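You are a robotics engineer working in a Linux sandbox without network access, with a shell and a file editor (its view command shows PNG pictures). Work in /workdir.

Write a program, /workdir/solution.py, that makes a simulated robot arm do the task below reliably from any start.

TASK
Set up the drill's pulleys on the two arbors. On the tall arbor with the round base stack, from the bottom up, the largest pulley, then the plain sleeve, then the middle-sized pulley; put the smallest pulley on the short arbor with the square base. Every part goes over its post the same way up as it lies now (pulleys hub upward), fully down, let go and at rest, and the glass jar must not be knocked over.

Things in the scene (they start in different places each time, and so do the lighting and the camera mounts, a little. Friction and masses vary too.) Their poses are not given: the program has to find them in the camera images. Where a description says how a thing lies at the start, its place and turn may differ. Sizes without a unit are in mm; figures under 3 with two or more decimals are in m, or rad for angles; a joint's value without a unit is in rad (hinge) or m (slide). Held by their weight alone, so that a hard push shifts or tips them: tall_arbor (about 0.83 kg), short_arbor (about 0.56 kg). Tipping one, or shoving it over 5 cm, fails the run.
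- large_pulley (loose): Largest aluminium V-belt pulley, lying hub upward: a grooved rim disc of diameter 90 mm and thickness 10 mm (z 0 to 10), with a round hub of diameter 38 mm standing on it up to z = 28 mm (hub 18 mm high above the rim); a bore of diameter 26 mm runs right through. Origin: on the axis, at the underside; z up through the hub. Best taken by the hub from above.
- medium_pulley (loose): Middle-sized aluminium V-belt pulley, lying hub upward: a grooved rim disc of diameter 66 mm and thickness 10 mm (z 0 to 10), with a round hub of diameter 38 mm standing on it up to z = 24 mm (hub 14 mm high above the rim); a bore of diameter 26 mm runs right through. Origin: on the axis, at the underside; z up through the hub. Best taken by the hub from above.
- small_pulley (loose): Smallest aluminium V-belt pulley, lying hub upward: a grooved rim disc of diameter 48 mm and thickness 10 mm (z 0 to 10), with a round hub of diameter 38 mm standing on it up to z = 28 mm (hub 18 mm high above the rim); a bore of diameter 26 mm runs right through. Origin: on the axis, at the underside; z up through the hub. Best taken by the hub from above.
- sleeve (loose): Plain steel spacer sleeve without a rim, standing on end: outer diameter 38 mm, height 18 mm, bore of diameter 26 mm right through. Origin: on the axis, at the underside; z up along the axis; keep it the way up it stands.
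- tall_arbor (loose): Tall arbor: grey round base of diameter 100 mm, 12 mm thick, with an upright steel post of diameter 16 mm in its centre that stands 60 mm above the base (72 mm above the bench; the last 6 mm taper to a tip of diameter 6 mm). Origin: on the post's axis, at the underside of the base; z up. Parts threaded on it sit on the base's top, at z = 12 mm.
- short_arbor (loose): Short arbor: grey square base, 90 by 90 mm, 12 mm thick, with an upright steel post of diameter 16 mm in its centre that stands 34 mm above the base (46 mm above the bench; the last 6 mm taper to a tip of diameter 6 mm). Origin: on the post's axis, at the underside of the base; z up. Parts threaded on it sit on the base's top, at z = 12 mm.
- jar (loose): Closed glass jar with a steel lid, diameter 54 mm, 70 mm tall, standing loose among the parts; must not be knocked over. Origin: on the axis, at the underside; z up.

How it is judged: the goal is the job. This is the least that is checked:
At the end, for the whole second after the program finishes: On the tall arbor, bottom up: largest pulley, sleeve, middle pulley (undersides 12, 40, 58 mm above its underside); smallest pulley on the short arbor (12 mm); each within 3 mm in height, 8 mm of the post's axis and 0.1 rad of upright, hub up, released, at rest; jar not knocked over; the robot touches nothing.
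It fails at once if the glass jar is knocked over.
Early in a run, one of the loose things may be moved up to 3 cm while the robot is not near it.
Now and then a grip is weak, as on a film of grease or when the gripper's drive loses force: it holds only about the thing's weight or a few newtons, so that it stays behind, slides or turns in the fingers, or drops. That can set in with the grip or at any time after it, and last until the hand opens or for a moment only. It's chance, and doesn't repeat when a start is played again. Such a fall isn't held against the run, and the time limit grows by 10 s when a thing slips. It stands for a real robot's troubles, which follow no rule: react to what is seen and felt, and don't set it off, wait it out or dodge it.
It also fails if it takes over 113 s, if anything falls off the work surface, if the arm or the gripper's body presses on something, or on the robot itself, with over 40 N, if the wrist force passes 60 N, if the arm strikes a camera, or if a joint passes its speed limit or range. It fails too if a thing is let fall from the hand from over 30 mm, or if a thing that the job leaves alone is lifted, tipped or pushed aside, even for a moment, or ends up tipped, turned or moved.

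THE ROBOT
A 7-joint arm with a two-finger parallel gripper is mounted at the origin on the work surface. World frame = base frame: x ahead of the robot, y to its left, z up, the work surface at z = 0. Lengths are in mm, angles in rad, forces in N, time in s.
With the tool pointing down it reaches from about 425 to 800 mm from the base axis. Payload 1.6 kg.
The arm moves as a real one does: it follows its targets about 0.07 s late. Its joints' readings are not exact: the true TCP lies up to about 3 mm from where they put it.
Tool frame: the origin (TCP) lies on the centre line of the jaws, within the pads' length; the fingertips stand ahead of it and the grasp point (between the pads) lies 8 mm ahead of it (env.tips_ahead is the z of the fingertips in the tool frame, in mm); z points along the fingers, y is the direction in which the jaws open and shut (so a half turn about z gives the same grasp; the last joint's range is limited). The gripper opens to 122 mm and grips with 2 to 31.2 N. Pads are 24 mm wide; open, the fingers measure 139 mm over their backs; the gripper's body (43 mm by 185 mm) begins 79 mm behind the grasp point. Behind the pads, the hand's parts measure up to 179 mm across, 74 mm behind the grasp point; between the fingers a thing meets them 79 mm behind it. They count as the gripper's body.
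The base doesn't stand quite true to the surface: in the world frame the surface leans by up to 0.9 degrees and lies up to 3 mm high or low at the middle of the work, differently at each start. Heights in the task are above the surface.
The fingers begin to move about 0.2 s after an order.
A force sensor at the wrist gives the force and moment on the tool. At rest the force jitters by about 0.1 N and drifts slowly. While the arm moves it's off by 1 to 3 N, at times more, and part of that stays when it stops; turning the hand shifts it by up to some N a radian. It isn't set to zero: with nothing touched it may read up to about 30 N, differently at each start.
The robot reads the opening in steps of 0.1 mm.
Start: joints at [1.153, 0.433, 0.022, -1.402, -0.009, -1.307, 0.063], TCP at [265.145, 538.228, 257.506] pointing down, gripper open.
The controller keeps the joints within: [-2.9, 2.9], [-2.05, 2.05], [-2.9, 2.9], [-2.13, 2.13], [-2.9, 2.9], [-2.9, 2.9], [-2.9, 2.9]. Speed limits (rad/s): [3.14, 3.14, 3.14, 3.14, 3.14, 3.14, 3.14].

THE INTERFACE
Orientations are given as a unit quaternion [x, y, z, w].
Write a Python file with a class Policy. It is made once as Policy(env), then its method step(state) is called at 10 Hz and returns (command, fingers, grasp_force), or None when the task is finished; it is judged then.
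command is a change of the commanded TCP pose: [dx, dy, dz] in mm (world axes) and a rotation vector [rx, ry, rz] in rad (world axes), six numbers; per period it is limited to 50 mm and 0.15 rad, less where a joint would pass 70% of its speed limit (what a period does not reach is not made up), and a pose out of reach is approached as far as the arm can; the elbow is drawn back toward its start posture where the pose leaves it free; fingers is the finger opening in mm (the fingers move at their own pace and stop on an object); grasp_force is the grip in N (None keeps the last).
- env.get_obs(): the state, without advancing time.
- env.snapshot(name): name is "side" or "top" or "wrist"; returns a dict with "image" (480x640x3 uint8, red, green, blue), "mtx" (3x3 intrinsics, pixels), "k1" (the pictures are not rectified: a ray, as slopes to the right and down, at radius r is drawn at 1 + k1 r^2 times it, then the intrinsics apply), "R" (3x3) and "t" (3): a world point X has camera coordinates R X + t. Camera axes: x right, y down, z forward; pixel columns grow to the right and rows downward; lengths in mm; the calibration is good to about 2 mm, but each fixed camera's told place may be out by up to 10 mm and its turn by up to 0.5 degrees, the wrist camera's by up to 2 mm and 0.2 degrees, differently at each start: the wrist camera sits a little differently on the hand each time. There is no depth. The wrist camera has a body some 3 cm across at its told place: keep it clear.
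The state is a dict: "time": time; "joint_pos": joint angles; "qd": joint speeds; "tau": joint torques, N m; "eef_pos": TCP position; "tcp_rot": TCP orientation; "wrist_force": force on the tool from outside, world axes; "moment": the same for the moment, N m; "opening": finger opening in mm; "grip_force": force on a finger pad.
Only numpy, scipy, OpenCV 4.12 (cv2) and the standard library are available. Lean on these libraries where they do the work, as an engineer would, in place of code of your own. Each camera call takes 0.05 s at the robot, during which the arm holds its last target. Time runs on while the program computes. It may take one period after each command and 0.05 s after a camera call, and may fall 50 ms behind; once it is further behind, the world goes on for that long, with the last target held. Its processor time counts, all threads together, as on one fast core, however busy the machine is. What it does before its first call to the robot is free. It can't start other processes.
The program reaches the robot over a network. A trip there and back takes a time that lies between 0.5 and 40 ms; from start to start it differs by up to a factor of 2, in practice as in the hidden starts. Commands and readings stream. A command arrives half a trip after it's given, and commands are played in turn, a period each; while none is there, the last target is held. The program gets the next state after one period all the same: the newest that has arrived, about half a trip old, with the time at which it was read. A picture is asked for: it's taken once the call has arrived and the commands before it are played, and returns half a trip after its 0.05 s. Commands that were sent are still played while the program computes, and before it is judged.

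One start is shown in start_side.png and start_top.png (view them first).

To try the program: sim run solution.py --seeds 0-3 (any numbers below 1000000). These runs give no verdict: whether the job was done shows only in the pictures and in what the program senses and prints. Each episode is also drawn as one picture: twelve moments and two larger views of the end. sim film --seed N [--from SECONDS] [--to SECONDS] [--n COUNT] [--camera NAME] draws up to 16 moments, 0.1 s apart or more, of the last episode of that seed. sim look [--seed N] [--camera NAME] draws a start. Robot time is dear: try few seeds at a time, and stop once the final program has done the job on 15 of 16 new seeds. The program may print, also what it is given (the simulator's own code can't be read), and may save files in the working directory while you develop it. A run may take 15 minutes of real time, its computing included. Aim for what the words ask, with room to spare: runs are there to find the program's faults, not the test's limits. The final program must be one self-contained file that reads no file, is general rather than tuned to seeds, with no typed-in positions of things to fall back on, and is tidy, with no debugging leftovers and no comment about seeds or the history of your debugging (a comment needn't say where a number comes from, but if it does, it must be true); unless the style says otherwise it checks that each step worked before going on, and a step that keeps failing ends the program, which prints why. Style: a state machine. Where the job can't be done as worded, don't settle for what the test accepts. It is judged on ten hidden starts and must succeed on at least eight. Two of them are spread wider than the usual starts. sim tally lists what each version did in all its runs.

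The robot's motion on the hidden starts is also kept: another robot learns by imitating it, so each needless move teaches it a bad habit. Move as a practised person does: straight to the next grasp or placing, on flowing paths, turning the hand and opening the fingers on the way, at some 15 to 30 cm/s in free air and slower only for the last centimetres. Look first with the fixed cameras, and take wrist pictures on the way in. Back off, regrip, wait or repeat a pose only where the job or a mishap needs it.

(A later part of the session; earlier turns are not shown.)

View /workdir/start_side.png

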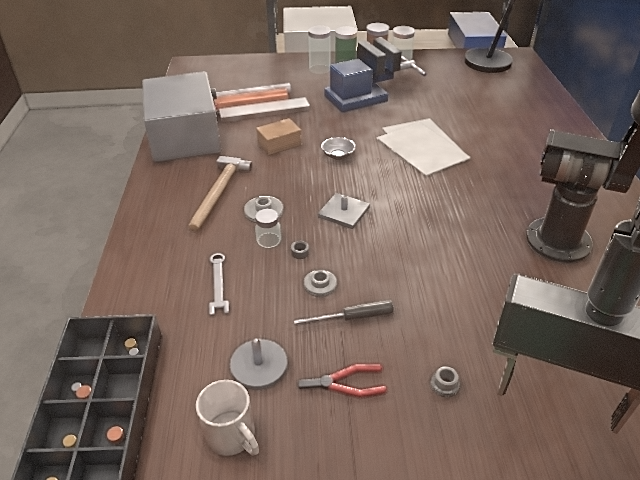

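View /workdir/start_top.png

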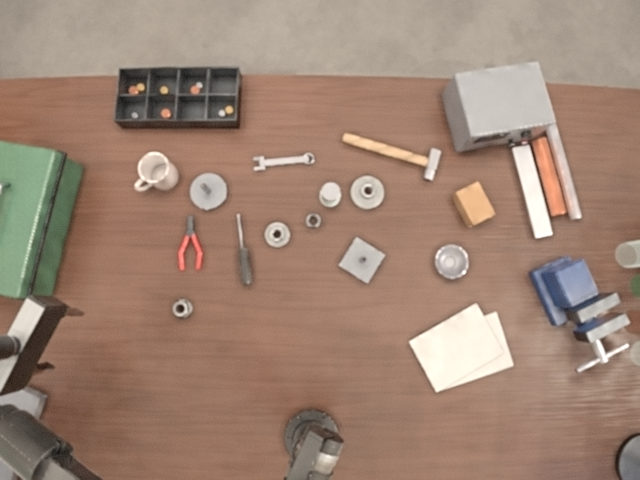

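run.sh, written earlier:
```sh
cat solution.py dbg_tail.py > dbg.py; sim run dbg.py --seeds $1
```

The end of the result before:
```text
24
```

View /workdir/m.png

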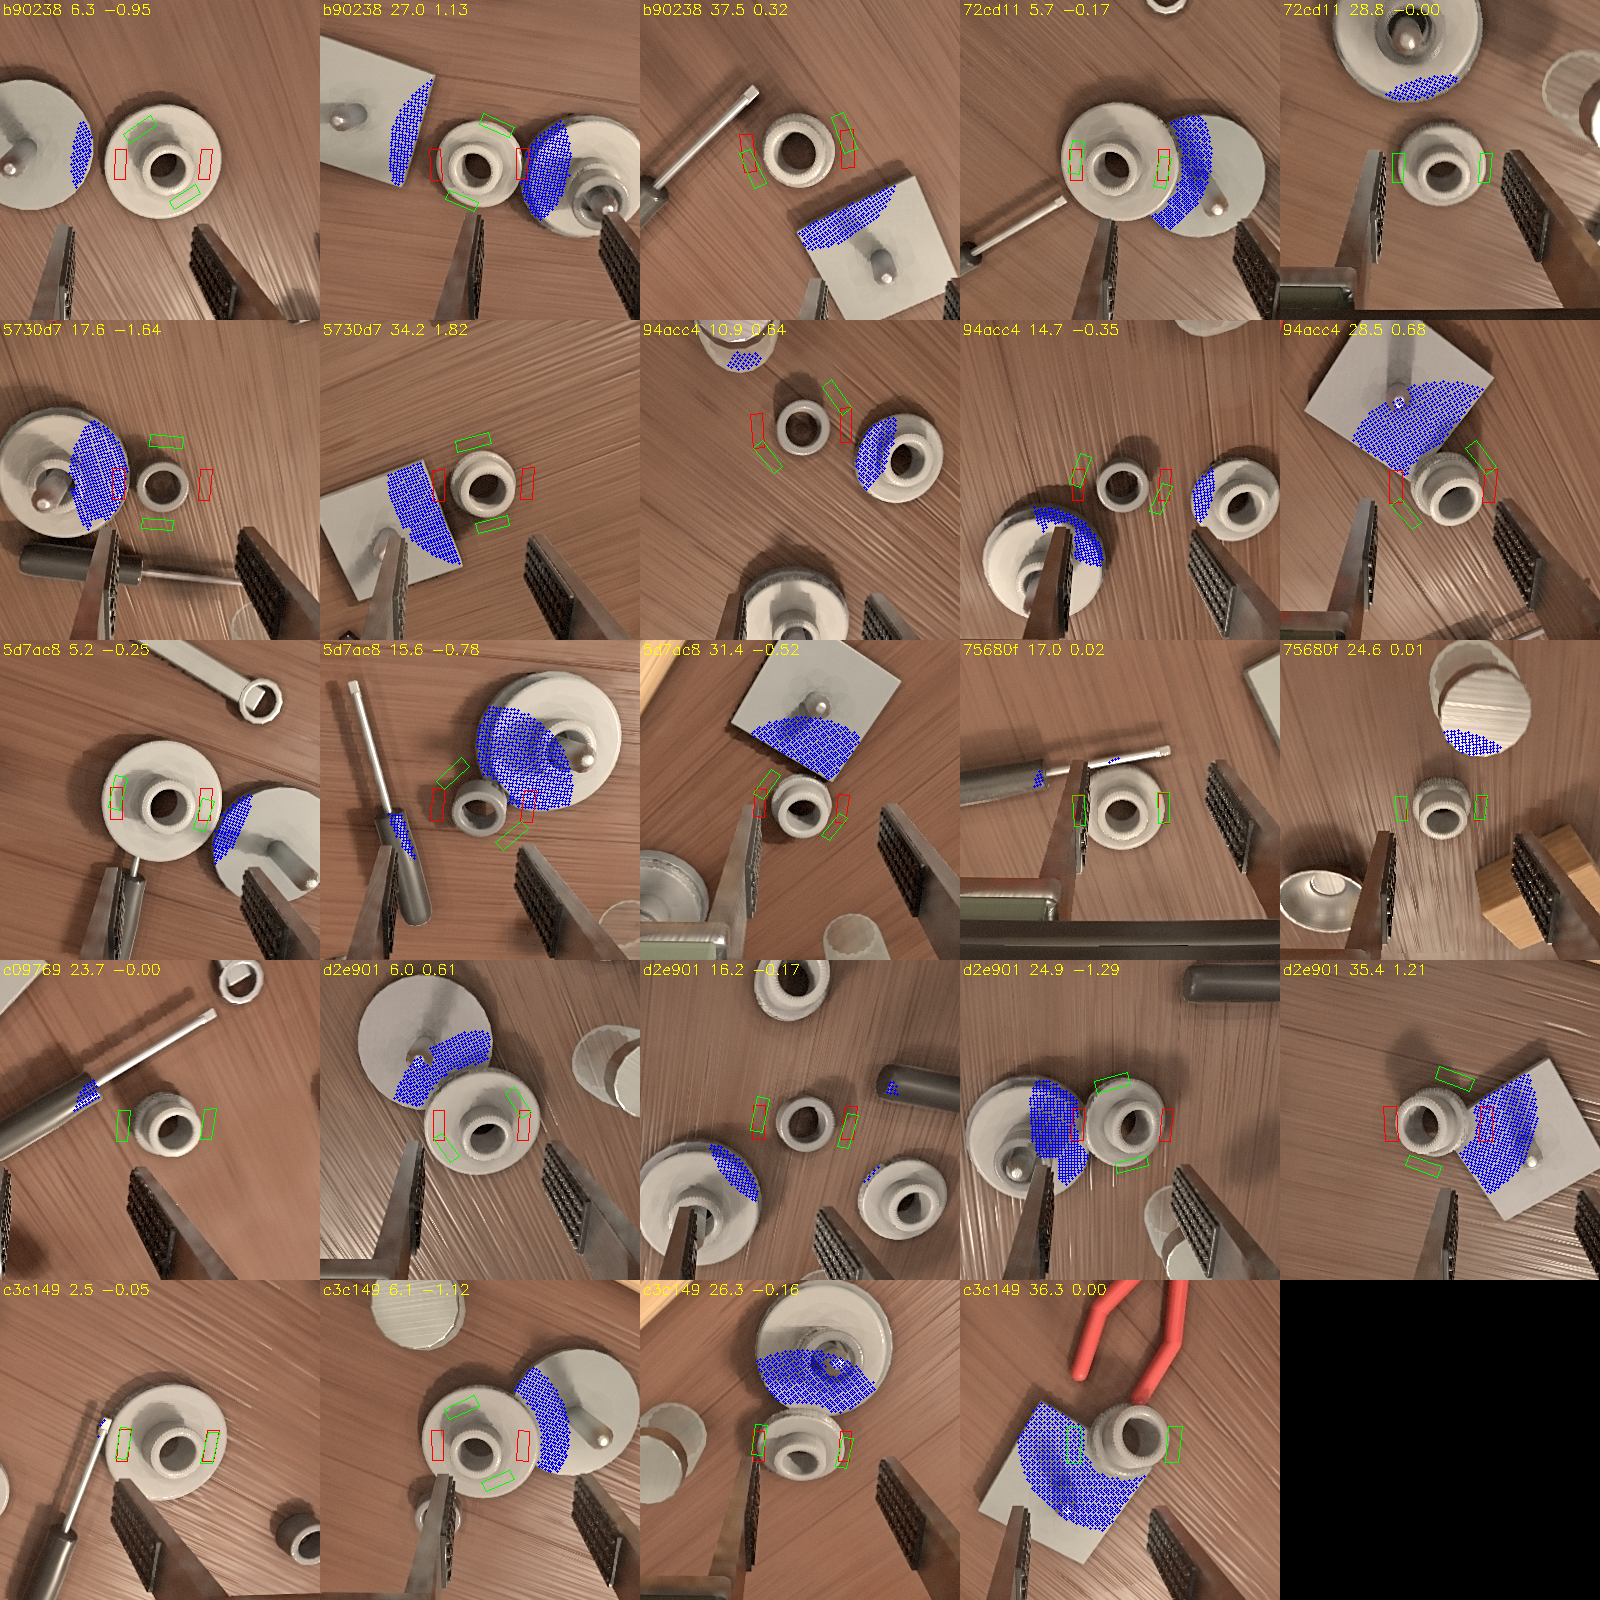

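```bash
cd /workdir; awk 'length>120' solution.py; sim run solution.py --seeds 1000-1007
```

```text
seed 1000: ran (28.45 s, 0.33 s of it while the program computed)
  peaks (forces smoothed over 0.04 s; joint_speed as a share of its limit): {'wrist_N': 7.1, 'joint_speed': 0.26}
  printed:
    all four parts are seated
seed 1001: ran (31.67 s, 0.25 s of it while the program computed)
  peaks (forces smoothed over 0.04 s; joint_speed as a share of its limit): {'wrist_N': 7.27, 'joint_speed': 0.24}
  printed:
    all four parts are seated
seed 1002: ran (34.6 s, 0.21 s of it while the program computed)
  peaks (forces smoothed over 0.04 s; joint_speed as a share of its limit): {'wrist_N': 8.5, 'joint_speed': 0.2}
  printed:
    tall_arbor is not under the hand; going to FIND_POST
    tall_arbor is not under the hand; going to FIND_POST
    all four parts are seated
seed 1003: ran (31.19 s, 0.47 s of it while the program computed)
  peaks (forces smoothed over 0.04 s; joint_speed as a share of its limit): {'wrist_N': 13.91, 'joint_speed': 0.29}
  printed:
    tall_arbor is not under the hand; going to FIND_POST
    all four parts are seated
seed 1004: ran (39.42 s, 0.25 s of it while the program computed)
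  peaks (forces smoothed over 0.04 s; joint_speed as a share of its limit): {'wrist_N': 6.42, 'joint_speed': 0.39}
  printed:
    tall_arbor is not under the hand; going to FIND_POST
    sleeve slipped from the fingers; going to FIND_PART
    all four parts are seated
seed 1005: ran (33.62 s, 0.07 s of it while the program computed)
  peaks (forces smoothed over 0.04 s; joint_speed as a share of its limit): {'wrist_N': 7.59, 'joint_speed': 0.37}
  printed:
    all four parts are seated
seed 1006: ran (55.18 s, 0.78 s of it while the program computed)
  peaks (forces smoothed over 0.04 s; joint_speed as a share of its limit): {'wrist_N': 4.46, 'joint_speed': 0.4}
  printed:
    sleeve is not seated; going to FIND_PART
    medium_pulley is not seated; going to FIND_PART
    medium_pulley is not in view hub upward; going to FIND_PART
    medium_pulley is not in view hub upward; going to FIND_PART
    medium_pulley is not in view hub upward; going to FIND_PART
    all four parts are seated
seed 1007: ran (28.8 s, 0.21 s of it while the program computed)
  peaks (forces smoothed over 0.04 s; joint_speed as a share of its limit): {'wrist_N': 6.17, 'joint_speed': 0.26}
  printed:
    all four parts are seated
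seed 1000 drawn, picture: /workdir/pics/film_37_1000.png
seed 1001 drawn, picture: /workdir/pics/film_37_1001.png
seed 1002 drawn, picture: /workdir/pics/film_37_1002.png
seed 1003 drawn, picture: /workdir/pics/film_37_1003.png
seed 1004 drawn, picture: /workdir/pics/film_37_1004.png
seed 1005 drawn, picture: /workdir/pics/film_37_1005.png
seed 1006 drawn, picture: /workdir/pics/film_37_1006.png
seed 1007 drawn, picture: /workdir/pics/film_37_1007.png
8 run
```

```bash
cd /workdir; bash run.sh 1002-1003 > o1; bash run.sh 1006 >> o1; grep -v peaks o1; for h in $(grep "log " o1 | awk '{print $2}'); do echo $h; python3 ana.py $h | grep -E "sup " | grep -E "tall|CHECK|FIND" | cut -c1-150; cp m.png m_$h.png; done
```

View /workdir/m.png

```text
seed 1002: ran (26.96 s)
  printed:
    t=14.6 tall_arbor is not under the hand; going to FIND_POST
    t=23.6 tall_arbor is not under the hand; going to FIND_POST
    t=24.8 tall_arbor is not in view; going to FIND_POST
    t=25.1 tall_arbor is not in view; going to FIND_POST
    t=25.3 tall_arbor is not in view; going to FIND_POST
    t=25.6 stopped: tall_arbor is not in view (FIND_POST failed 4 times)
    log 2cc839
seed 1003: ran (29.59 s)
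  printed:
    all four parts are seated
    log fb733d
seed 1002 drawn, picture: /workdir/pics/film_39_1002.png
seed 1003 drawn, picture: /workdir/pics/film_39_1003.png
2 run
seed 1006: ran (37.05 s, 0.26 s of it while the program computed)
  printed:
    t=18.5 sleeve is not seated; going to FIND_PART
    t=27.8 medium_pulley is not seated; going to FIND_PART
    all four parts are seated
    log b22cee
seed 1006 drawn, picture: /workdir/pics/film_40_1006.png
1 run
2cc839
  5.2 CARRY     locate   tall_arbor    [659.8 180.5   2.1] [ 0. -0.] [0.3 0.5 1.4] sup 0.70 seen 1.00 dt 0.020 d [-0.8  1.4 -0.6]
  5.8 THREAD    locate   tall_arbor    [659.  182.7   2. ] [0. 0.] [0.4 0.3 1.2] sup 1.00 seen 0.43 dt 0.008 d [-0.8  2.2 -0.2]
  8.0 CHECK     locate   large_pulley  [660.3 181.9  14.4] [0. 0.] [0.2 0.4 1. ] sup 0.71 seen 0.83 dt 0.008 d [ 1.4 -0.8  0.4]
 14.4 THREAD    locate   tall_arbor    [659.5 183.4   2.2] [-0. -0.] [0.3 0.4 1. ] sup 0.44 seen 0.81 dt 0.008 d [0.5 0.7 0.2]
 14.4 THREAD    locate   tall_arbor    [659.5 183.4   2.2] [-0. -0.] [0.3 0.4 1. ] sup 0.43 seen 0.81 dt 0.024 d [0.5 0.7 0.2]
 15.8 FIND_POST in_hand  sleeve        [624.7 113.5 102.9] [ 0.1 -0.2] [0.2 0.5 0.9] sup 0.99 seen 0.68 dt 0.012 [ 0.3  0.4 23.2] was [ 0.4  0.4 23.3]
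 15.8 FIND_POST locate   tall_arbor    [659.  182.8   1.5] [0. 0.] [0.2 0.2 0.6] sup 0.68 seen 1.00 dt 0.084 d [ 0.   0.1 -0.4]
 16.4 THREAD    locate   tall_arbor    [660.  183.7   1.5] [ 0. -0.] [0.2 0.3 1. ] sup 0.73 seen 0.74 dt 0.008 d [ 0.9  0.9 -0.1]
 18.4 CHECK     locate   sleeve        [659.3 181.9  40.6] [-0. -0.] [0.2 0.7 1.5] sup 0.82 seen 1.00 dt 0.008 d [-0.7 -1.8 -0.9]
 23.4 THREAD    locate   tall_arbor    [659.4 178.9   1.5] [ 0. -0.] [0.3 0.4 1. ] sup 0.51 seen 0.36 dt 0.012 d [-0.5 -4.8 -0. ]
 23.4 THREAD    locate   tall_arbor    [659.4 178.9   1.5] [ 0. -0.] [0.3 0.4 1. ] sup 0.51 seen 0.36 dt 0.032 d [-0.5 -4.8 -0. ]
 24.8 FIND_POST in_hand  medium_pulley [625.1 120.  101.6] [ 0.1 -0.2] [0.2 0.4 0.7] sup 0.97 seen 0.66 dt 0.008 [ 3.3  0.2 32.2] was [ 3.2  0.2 32.2]
 24.8 FIND_POST locate   tall_arbor    [659.  183.3   1.8] [0. 0.] [0.2 0.2 0.7] sup 0.48 seen 1.00 dt 0.116 d [-0.9 -0.4  0.3]
 25.1 FIND_POST in_hand  medium_pulley [625.8 114.1 101.2] [ 0.  -0.2] [0.2 0.4 0.8] sup 0.97 seen 0.66 dt 0.016 [ 3.   0.2 32.5] was [ 3.3  0.2 32.2]
 25.1 FIND_POST locate   tall_arbor    [659.1 181.4   1.4] [0. 0.] [0.2 0.2 0.7] sup 0.44 seen 1.00 dt 0.064 d [-0.9 -2.3 -0. ]
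 25.3 FIND_POST in_hand  medium_pulley [625.2 116.3  99.9] [ 0.  -0.1] [0.2 0.4 0.8] sup 0.97 seen 0.66 dt 0.004 [ 3.1  0.2 32.3] was [ 3.   0.2 32.5]
 25.3 FIND_POST locate   tall_arbor    [659.1 178.2   1.9] [-0. -0.] [0.2 0.2 0.8] sup 0.46 seen 1.00 dt 0.044 d [-0.8 -5.5  0.4]
 25.6 FIND_POST in_hand  medium_pulley [625.2 114.7  98.3] [-0.1  0.1] [0.2 0.4 0.7] sup 0.96 seen 0.66 dt 0.008 [ 3.   0.2 32.4] was [ 3.1  0.2 32.3]
 25.6 FIND_POST locate   tall_arbor    [659.3 178.2   1.9] [-0. -0.] [0.2 0.2 0.8] sup 0.44 seen 1.00 dt 0.048 d [-0.7 -5.5  0.4]
fb733d
  5.4 CARRY     locate   tall_arbor    [ 519.9 -176.4   -3.3] [0. 0.] [50.  50.   2.8] sup 0.00 seen 0.16 dt 0.024 d [ 1.  -3.6 -4.1]
  5.6 CARRY     locate   tall_arbor    [ 520.1 -176.3   -3.3] [0. 0.] [50.  50.   2.8] sup 0.00 seen 0.10 dt 0.024 d [ 1.2 -3.5 -4.1]
  5.8 THREAD    locate   tall_arbor    [ 520.6 -175.4    0.7] [ 0. -0.] [0.8 0.9 2.7] sup 1.00 seen 0.23 dt 0.012 d [ 1.7 -2.6 -0.1]
  8.0 CHECK     locate   large_pulley  [ 522.1 -176.4   11.7] [ 0. -0.] [0.3 0.2 0.6] sup 0.92 seen 0.83 dt 0.012 d [ 1.5 -0.9 -1. ]
 13.2 THREAD    locate   tall_arbor    [ 520.5 -175.5    0.4] [-0.  0.] [0.2 0.2 0.8] sup 0.95 seen 0.67 dt 0.016 d [-0.1 -0.  -0.3]
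 15.0 CHECK     locate   sleeve        [ 520.1 -176.1   38.6] [ 0. -0.] [0.6 0.2 1.1] sup 0.84 seen 1.00 dt 0.012 d [-0.4 -0.6 -1.7]
 19.3 THREAD    locate   tall_arbor    [ 520.4 -175.5    0. ] [-0.  0.] [0.3 0.2 0.9] sup 0.94 seen 0.36 dt 0.012 d [-0.2 -0.  -0.4]
 20.9 CHECK     locate   medium_pulley [ 521.3 -176.    56.6] [0. 0.] [0.4 0.2 0.7] sup 0.95 seen 0.88 dt 0.008 d [ 0.9 -0.5 -1.4]
 27.7 CHECK     locate   small_pulley  [361.1 344.3  14.5] [ 0. -0.] [0.5 0.2 1.2] sup 0.70 seen 1.00 dt 0.008 d [ 0.8 -0.   1.1]
b22cee
  6.4 CARRY     locate   tall_arbor    [ 354.4 -336.4   -0.2] [-0.  0.] [1.2 2.  3.5] sup 0.27 seen 0.43 dt 0.028 d [ 16.9 -46.    0.2]
  6.6 CARRY     locate   tall_arbor    [ 345.5 -288.8   -3.1] [0. 0.] [50.  50.   3.6] sup 0.00 seen 0.00 dt 0.024 d [ 8.   1.6 -2.7]
  6.8 CARRY     locate   tall_arbor    [ 338.  -293.4   -3.1] [0. 0.] [50.  50.   3.6] sup 0.00 seen 0.15 dt 0.024 d [ 0.5 -2.9 -2.7]
  6.9 THREAD    locate   tall_arbor    [ 336.4 -293.6   -1.3] [0. 0.] [0.5 0.5 3.3] sup 0.96 seen 0.38 dt 0.012 d [-1.1 -3.1 -1. ]
  9.4 CHECK     locate   large_pulley  [ 337.1 -294.6    7.1] [ 0. -0.] [0.3 0.2 0.7] sup 0.87 seen 0.86 dt 0.016 d [ 0.7 -1.  -3.5]
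 15.9 THREAD    locate   tall_arbor    [ 336.5 -293.3   -1.3] [ 0. -0.] [0.2 0.2 0.8] sup 0.93 seen 0.73 dt 0.008 d [0.1 0.3 0.1]
 17.9 CHECK     locate   sleeve        [ 336.  -294.9   33.1] [ 0. -0.] [0.6 0.2 1.2] sup 0.86 seen 1.00 dt 0.008 d [-0.5 -1.6 -5.6]
 18.1 CHECK     locate   sleeve        [ 336. -295.   33.] [ 0. -0.] [0.6 0.2 1.2] sup 0.91 seen 1.00 dt 0.012 d [-0.5 -1.7 -5.7]
 18.8 FIND_PART locate   sleeve        [ 255.8 -278.7   -0.8] [-0. -0.] [2.5 0.9 3.8] sup 0.14 seen 1.00 dt 0.044 d [-80.7  14.6   0.1]
 18.8 FIND_PART locate_leaning sleeve        [ 260.2 -278.3    1. ] [-19.9 -25.5] [6.5 2.1 9.4] sup 0.19 seen 1.00 dt 0.104 d [4.4 0.3 1.9]
 18.8 FIND_PART locate   sleeve        [ 336.7 -295.1   35.1] [ 0. -0.] [0.7 0.2 1.8] sup 0.89 seen 1.00 dt 0.012 d [ 0.2 -1.8 -3.7]
 18.8 CHECK     locate   sleeve        [ 336.7 -295.1   35. ] [ 0. -0.] [0.7 0.2 1.8] sup 0.92 seen 1.00 dt 0.008 d [ 0.2 -1.8 -3.7]
 25.4 THREAD    locate   tall_arbor    [ 336.6 -292.7   -1.7] [ 0. -0.] [0.3 0.2 1. ] sup 0.98 seen 0.32 dt 0.012 d [ 0.1  0.6 -0.4]
 27.4 CHECK     locate   medium_pulley [ 336.8 -293.8   51. ] [ 0.  -0.1] [0.4 0.2 0.7] sup 0.98 seen 0.90 dt 0.008 d [ 0.2 -1.1 -5.4]
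 27.6 CHECK     locate   medium_pulley [ 336.9 -293.9   51.3] [ 0. -0.] [0.3 0.2 0.7] sup 0.99 seen 0.96 dt 0.008 d [ 0.3 -1.1 -5.1]
 27.9 FIND_PART locate   medium_pulley [ 311.8 -300.7   -1. ] [0. 0.] [1.3 0.5 2.8] sup 0.30 seen 0.99 dt 0.084 d [-24.8  -8.    0.3]
 27.9 FIND_PART locate_leaning medium_pulley [ 326.1 -291.2   20.1] [11. -0.] [1.7 0.8 3.1] sup 0.41 seen 0.96 dt 0.208 d [14.3  9.5 21.3]
 27.9 FIND_PART locate   medium_pulley [ 337.2 -293.9   51.7] [ 0. -0.] [0.4 0.2 0.9] sup 0.96 seen 0.96 dt 0.008 d [ 0.5 -1.1 -4.6]
 27.9 CHECK     locate   medium_pulley [ 337.1 -293.9   51.7] [ 0. -0.] [0.4 0.2 0.9] sup 0.93 seen 0.97 dt 0.004 d [ 0.5 -1.2 -4.6]
 35.2 CHECK     locate   small_pulley  [646.6 269.4  15.5] [ 0. -0.] [0.5 0.3 1.2] sup 0.83 seen 1.00 dt 0.008 d [ 0.9 -0.4  1.3]
```

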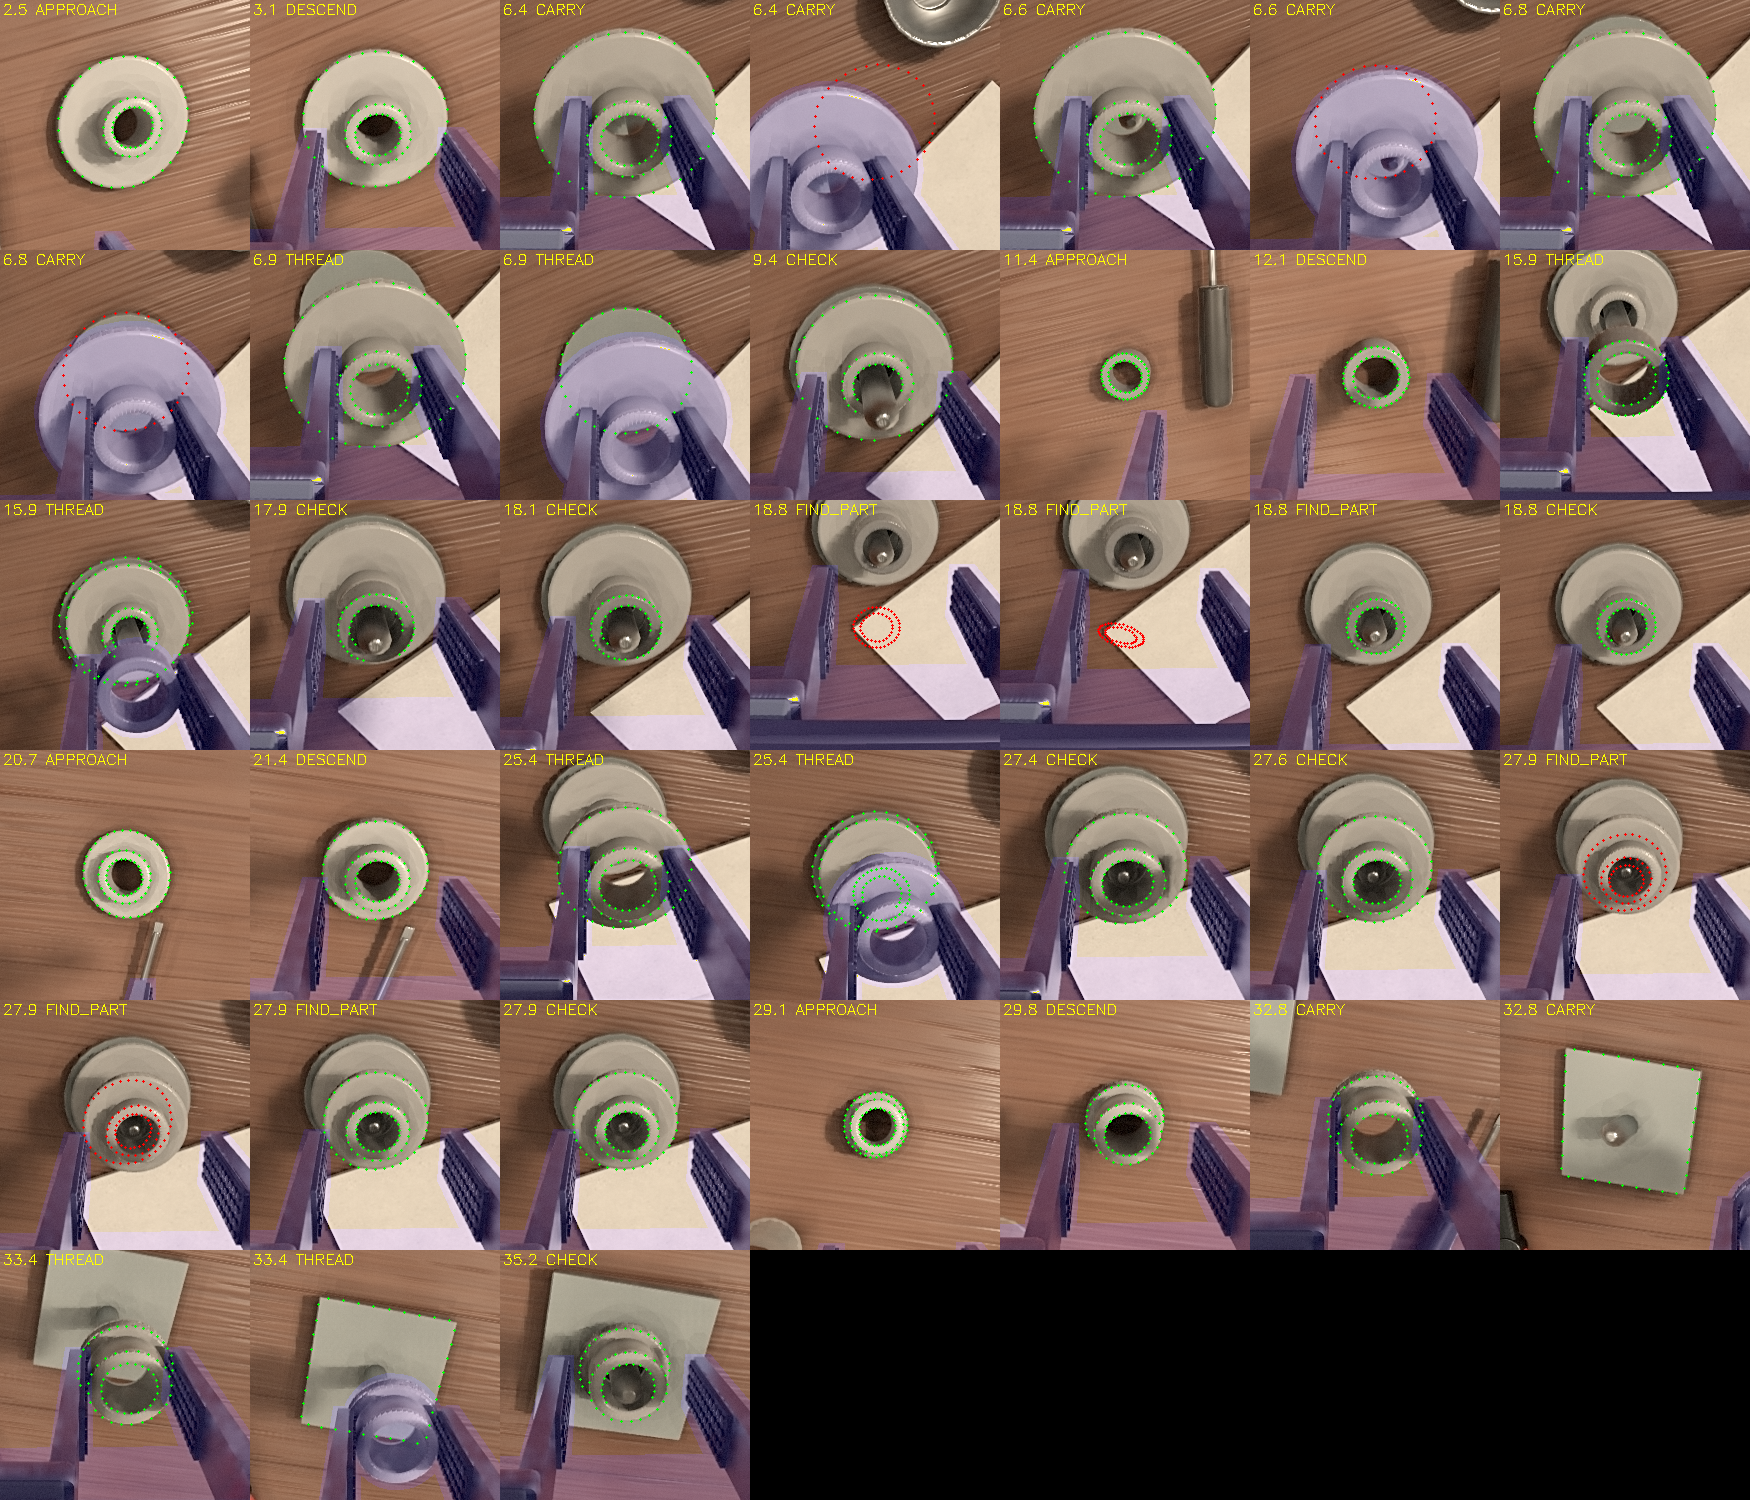

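View /workdir/m_2cc839.png

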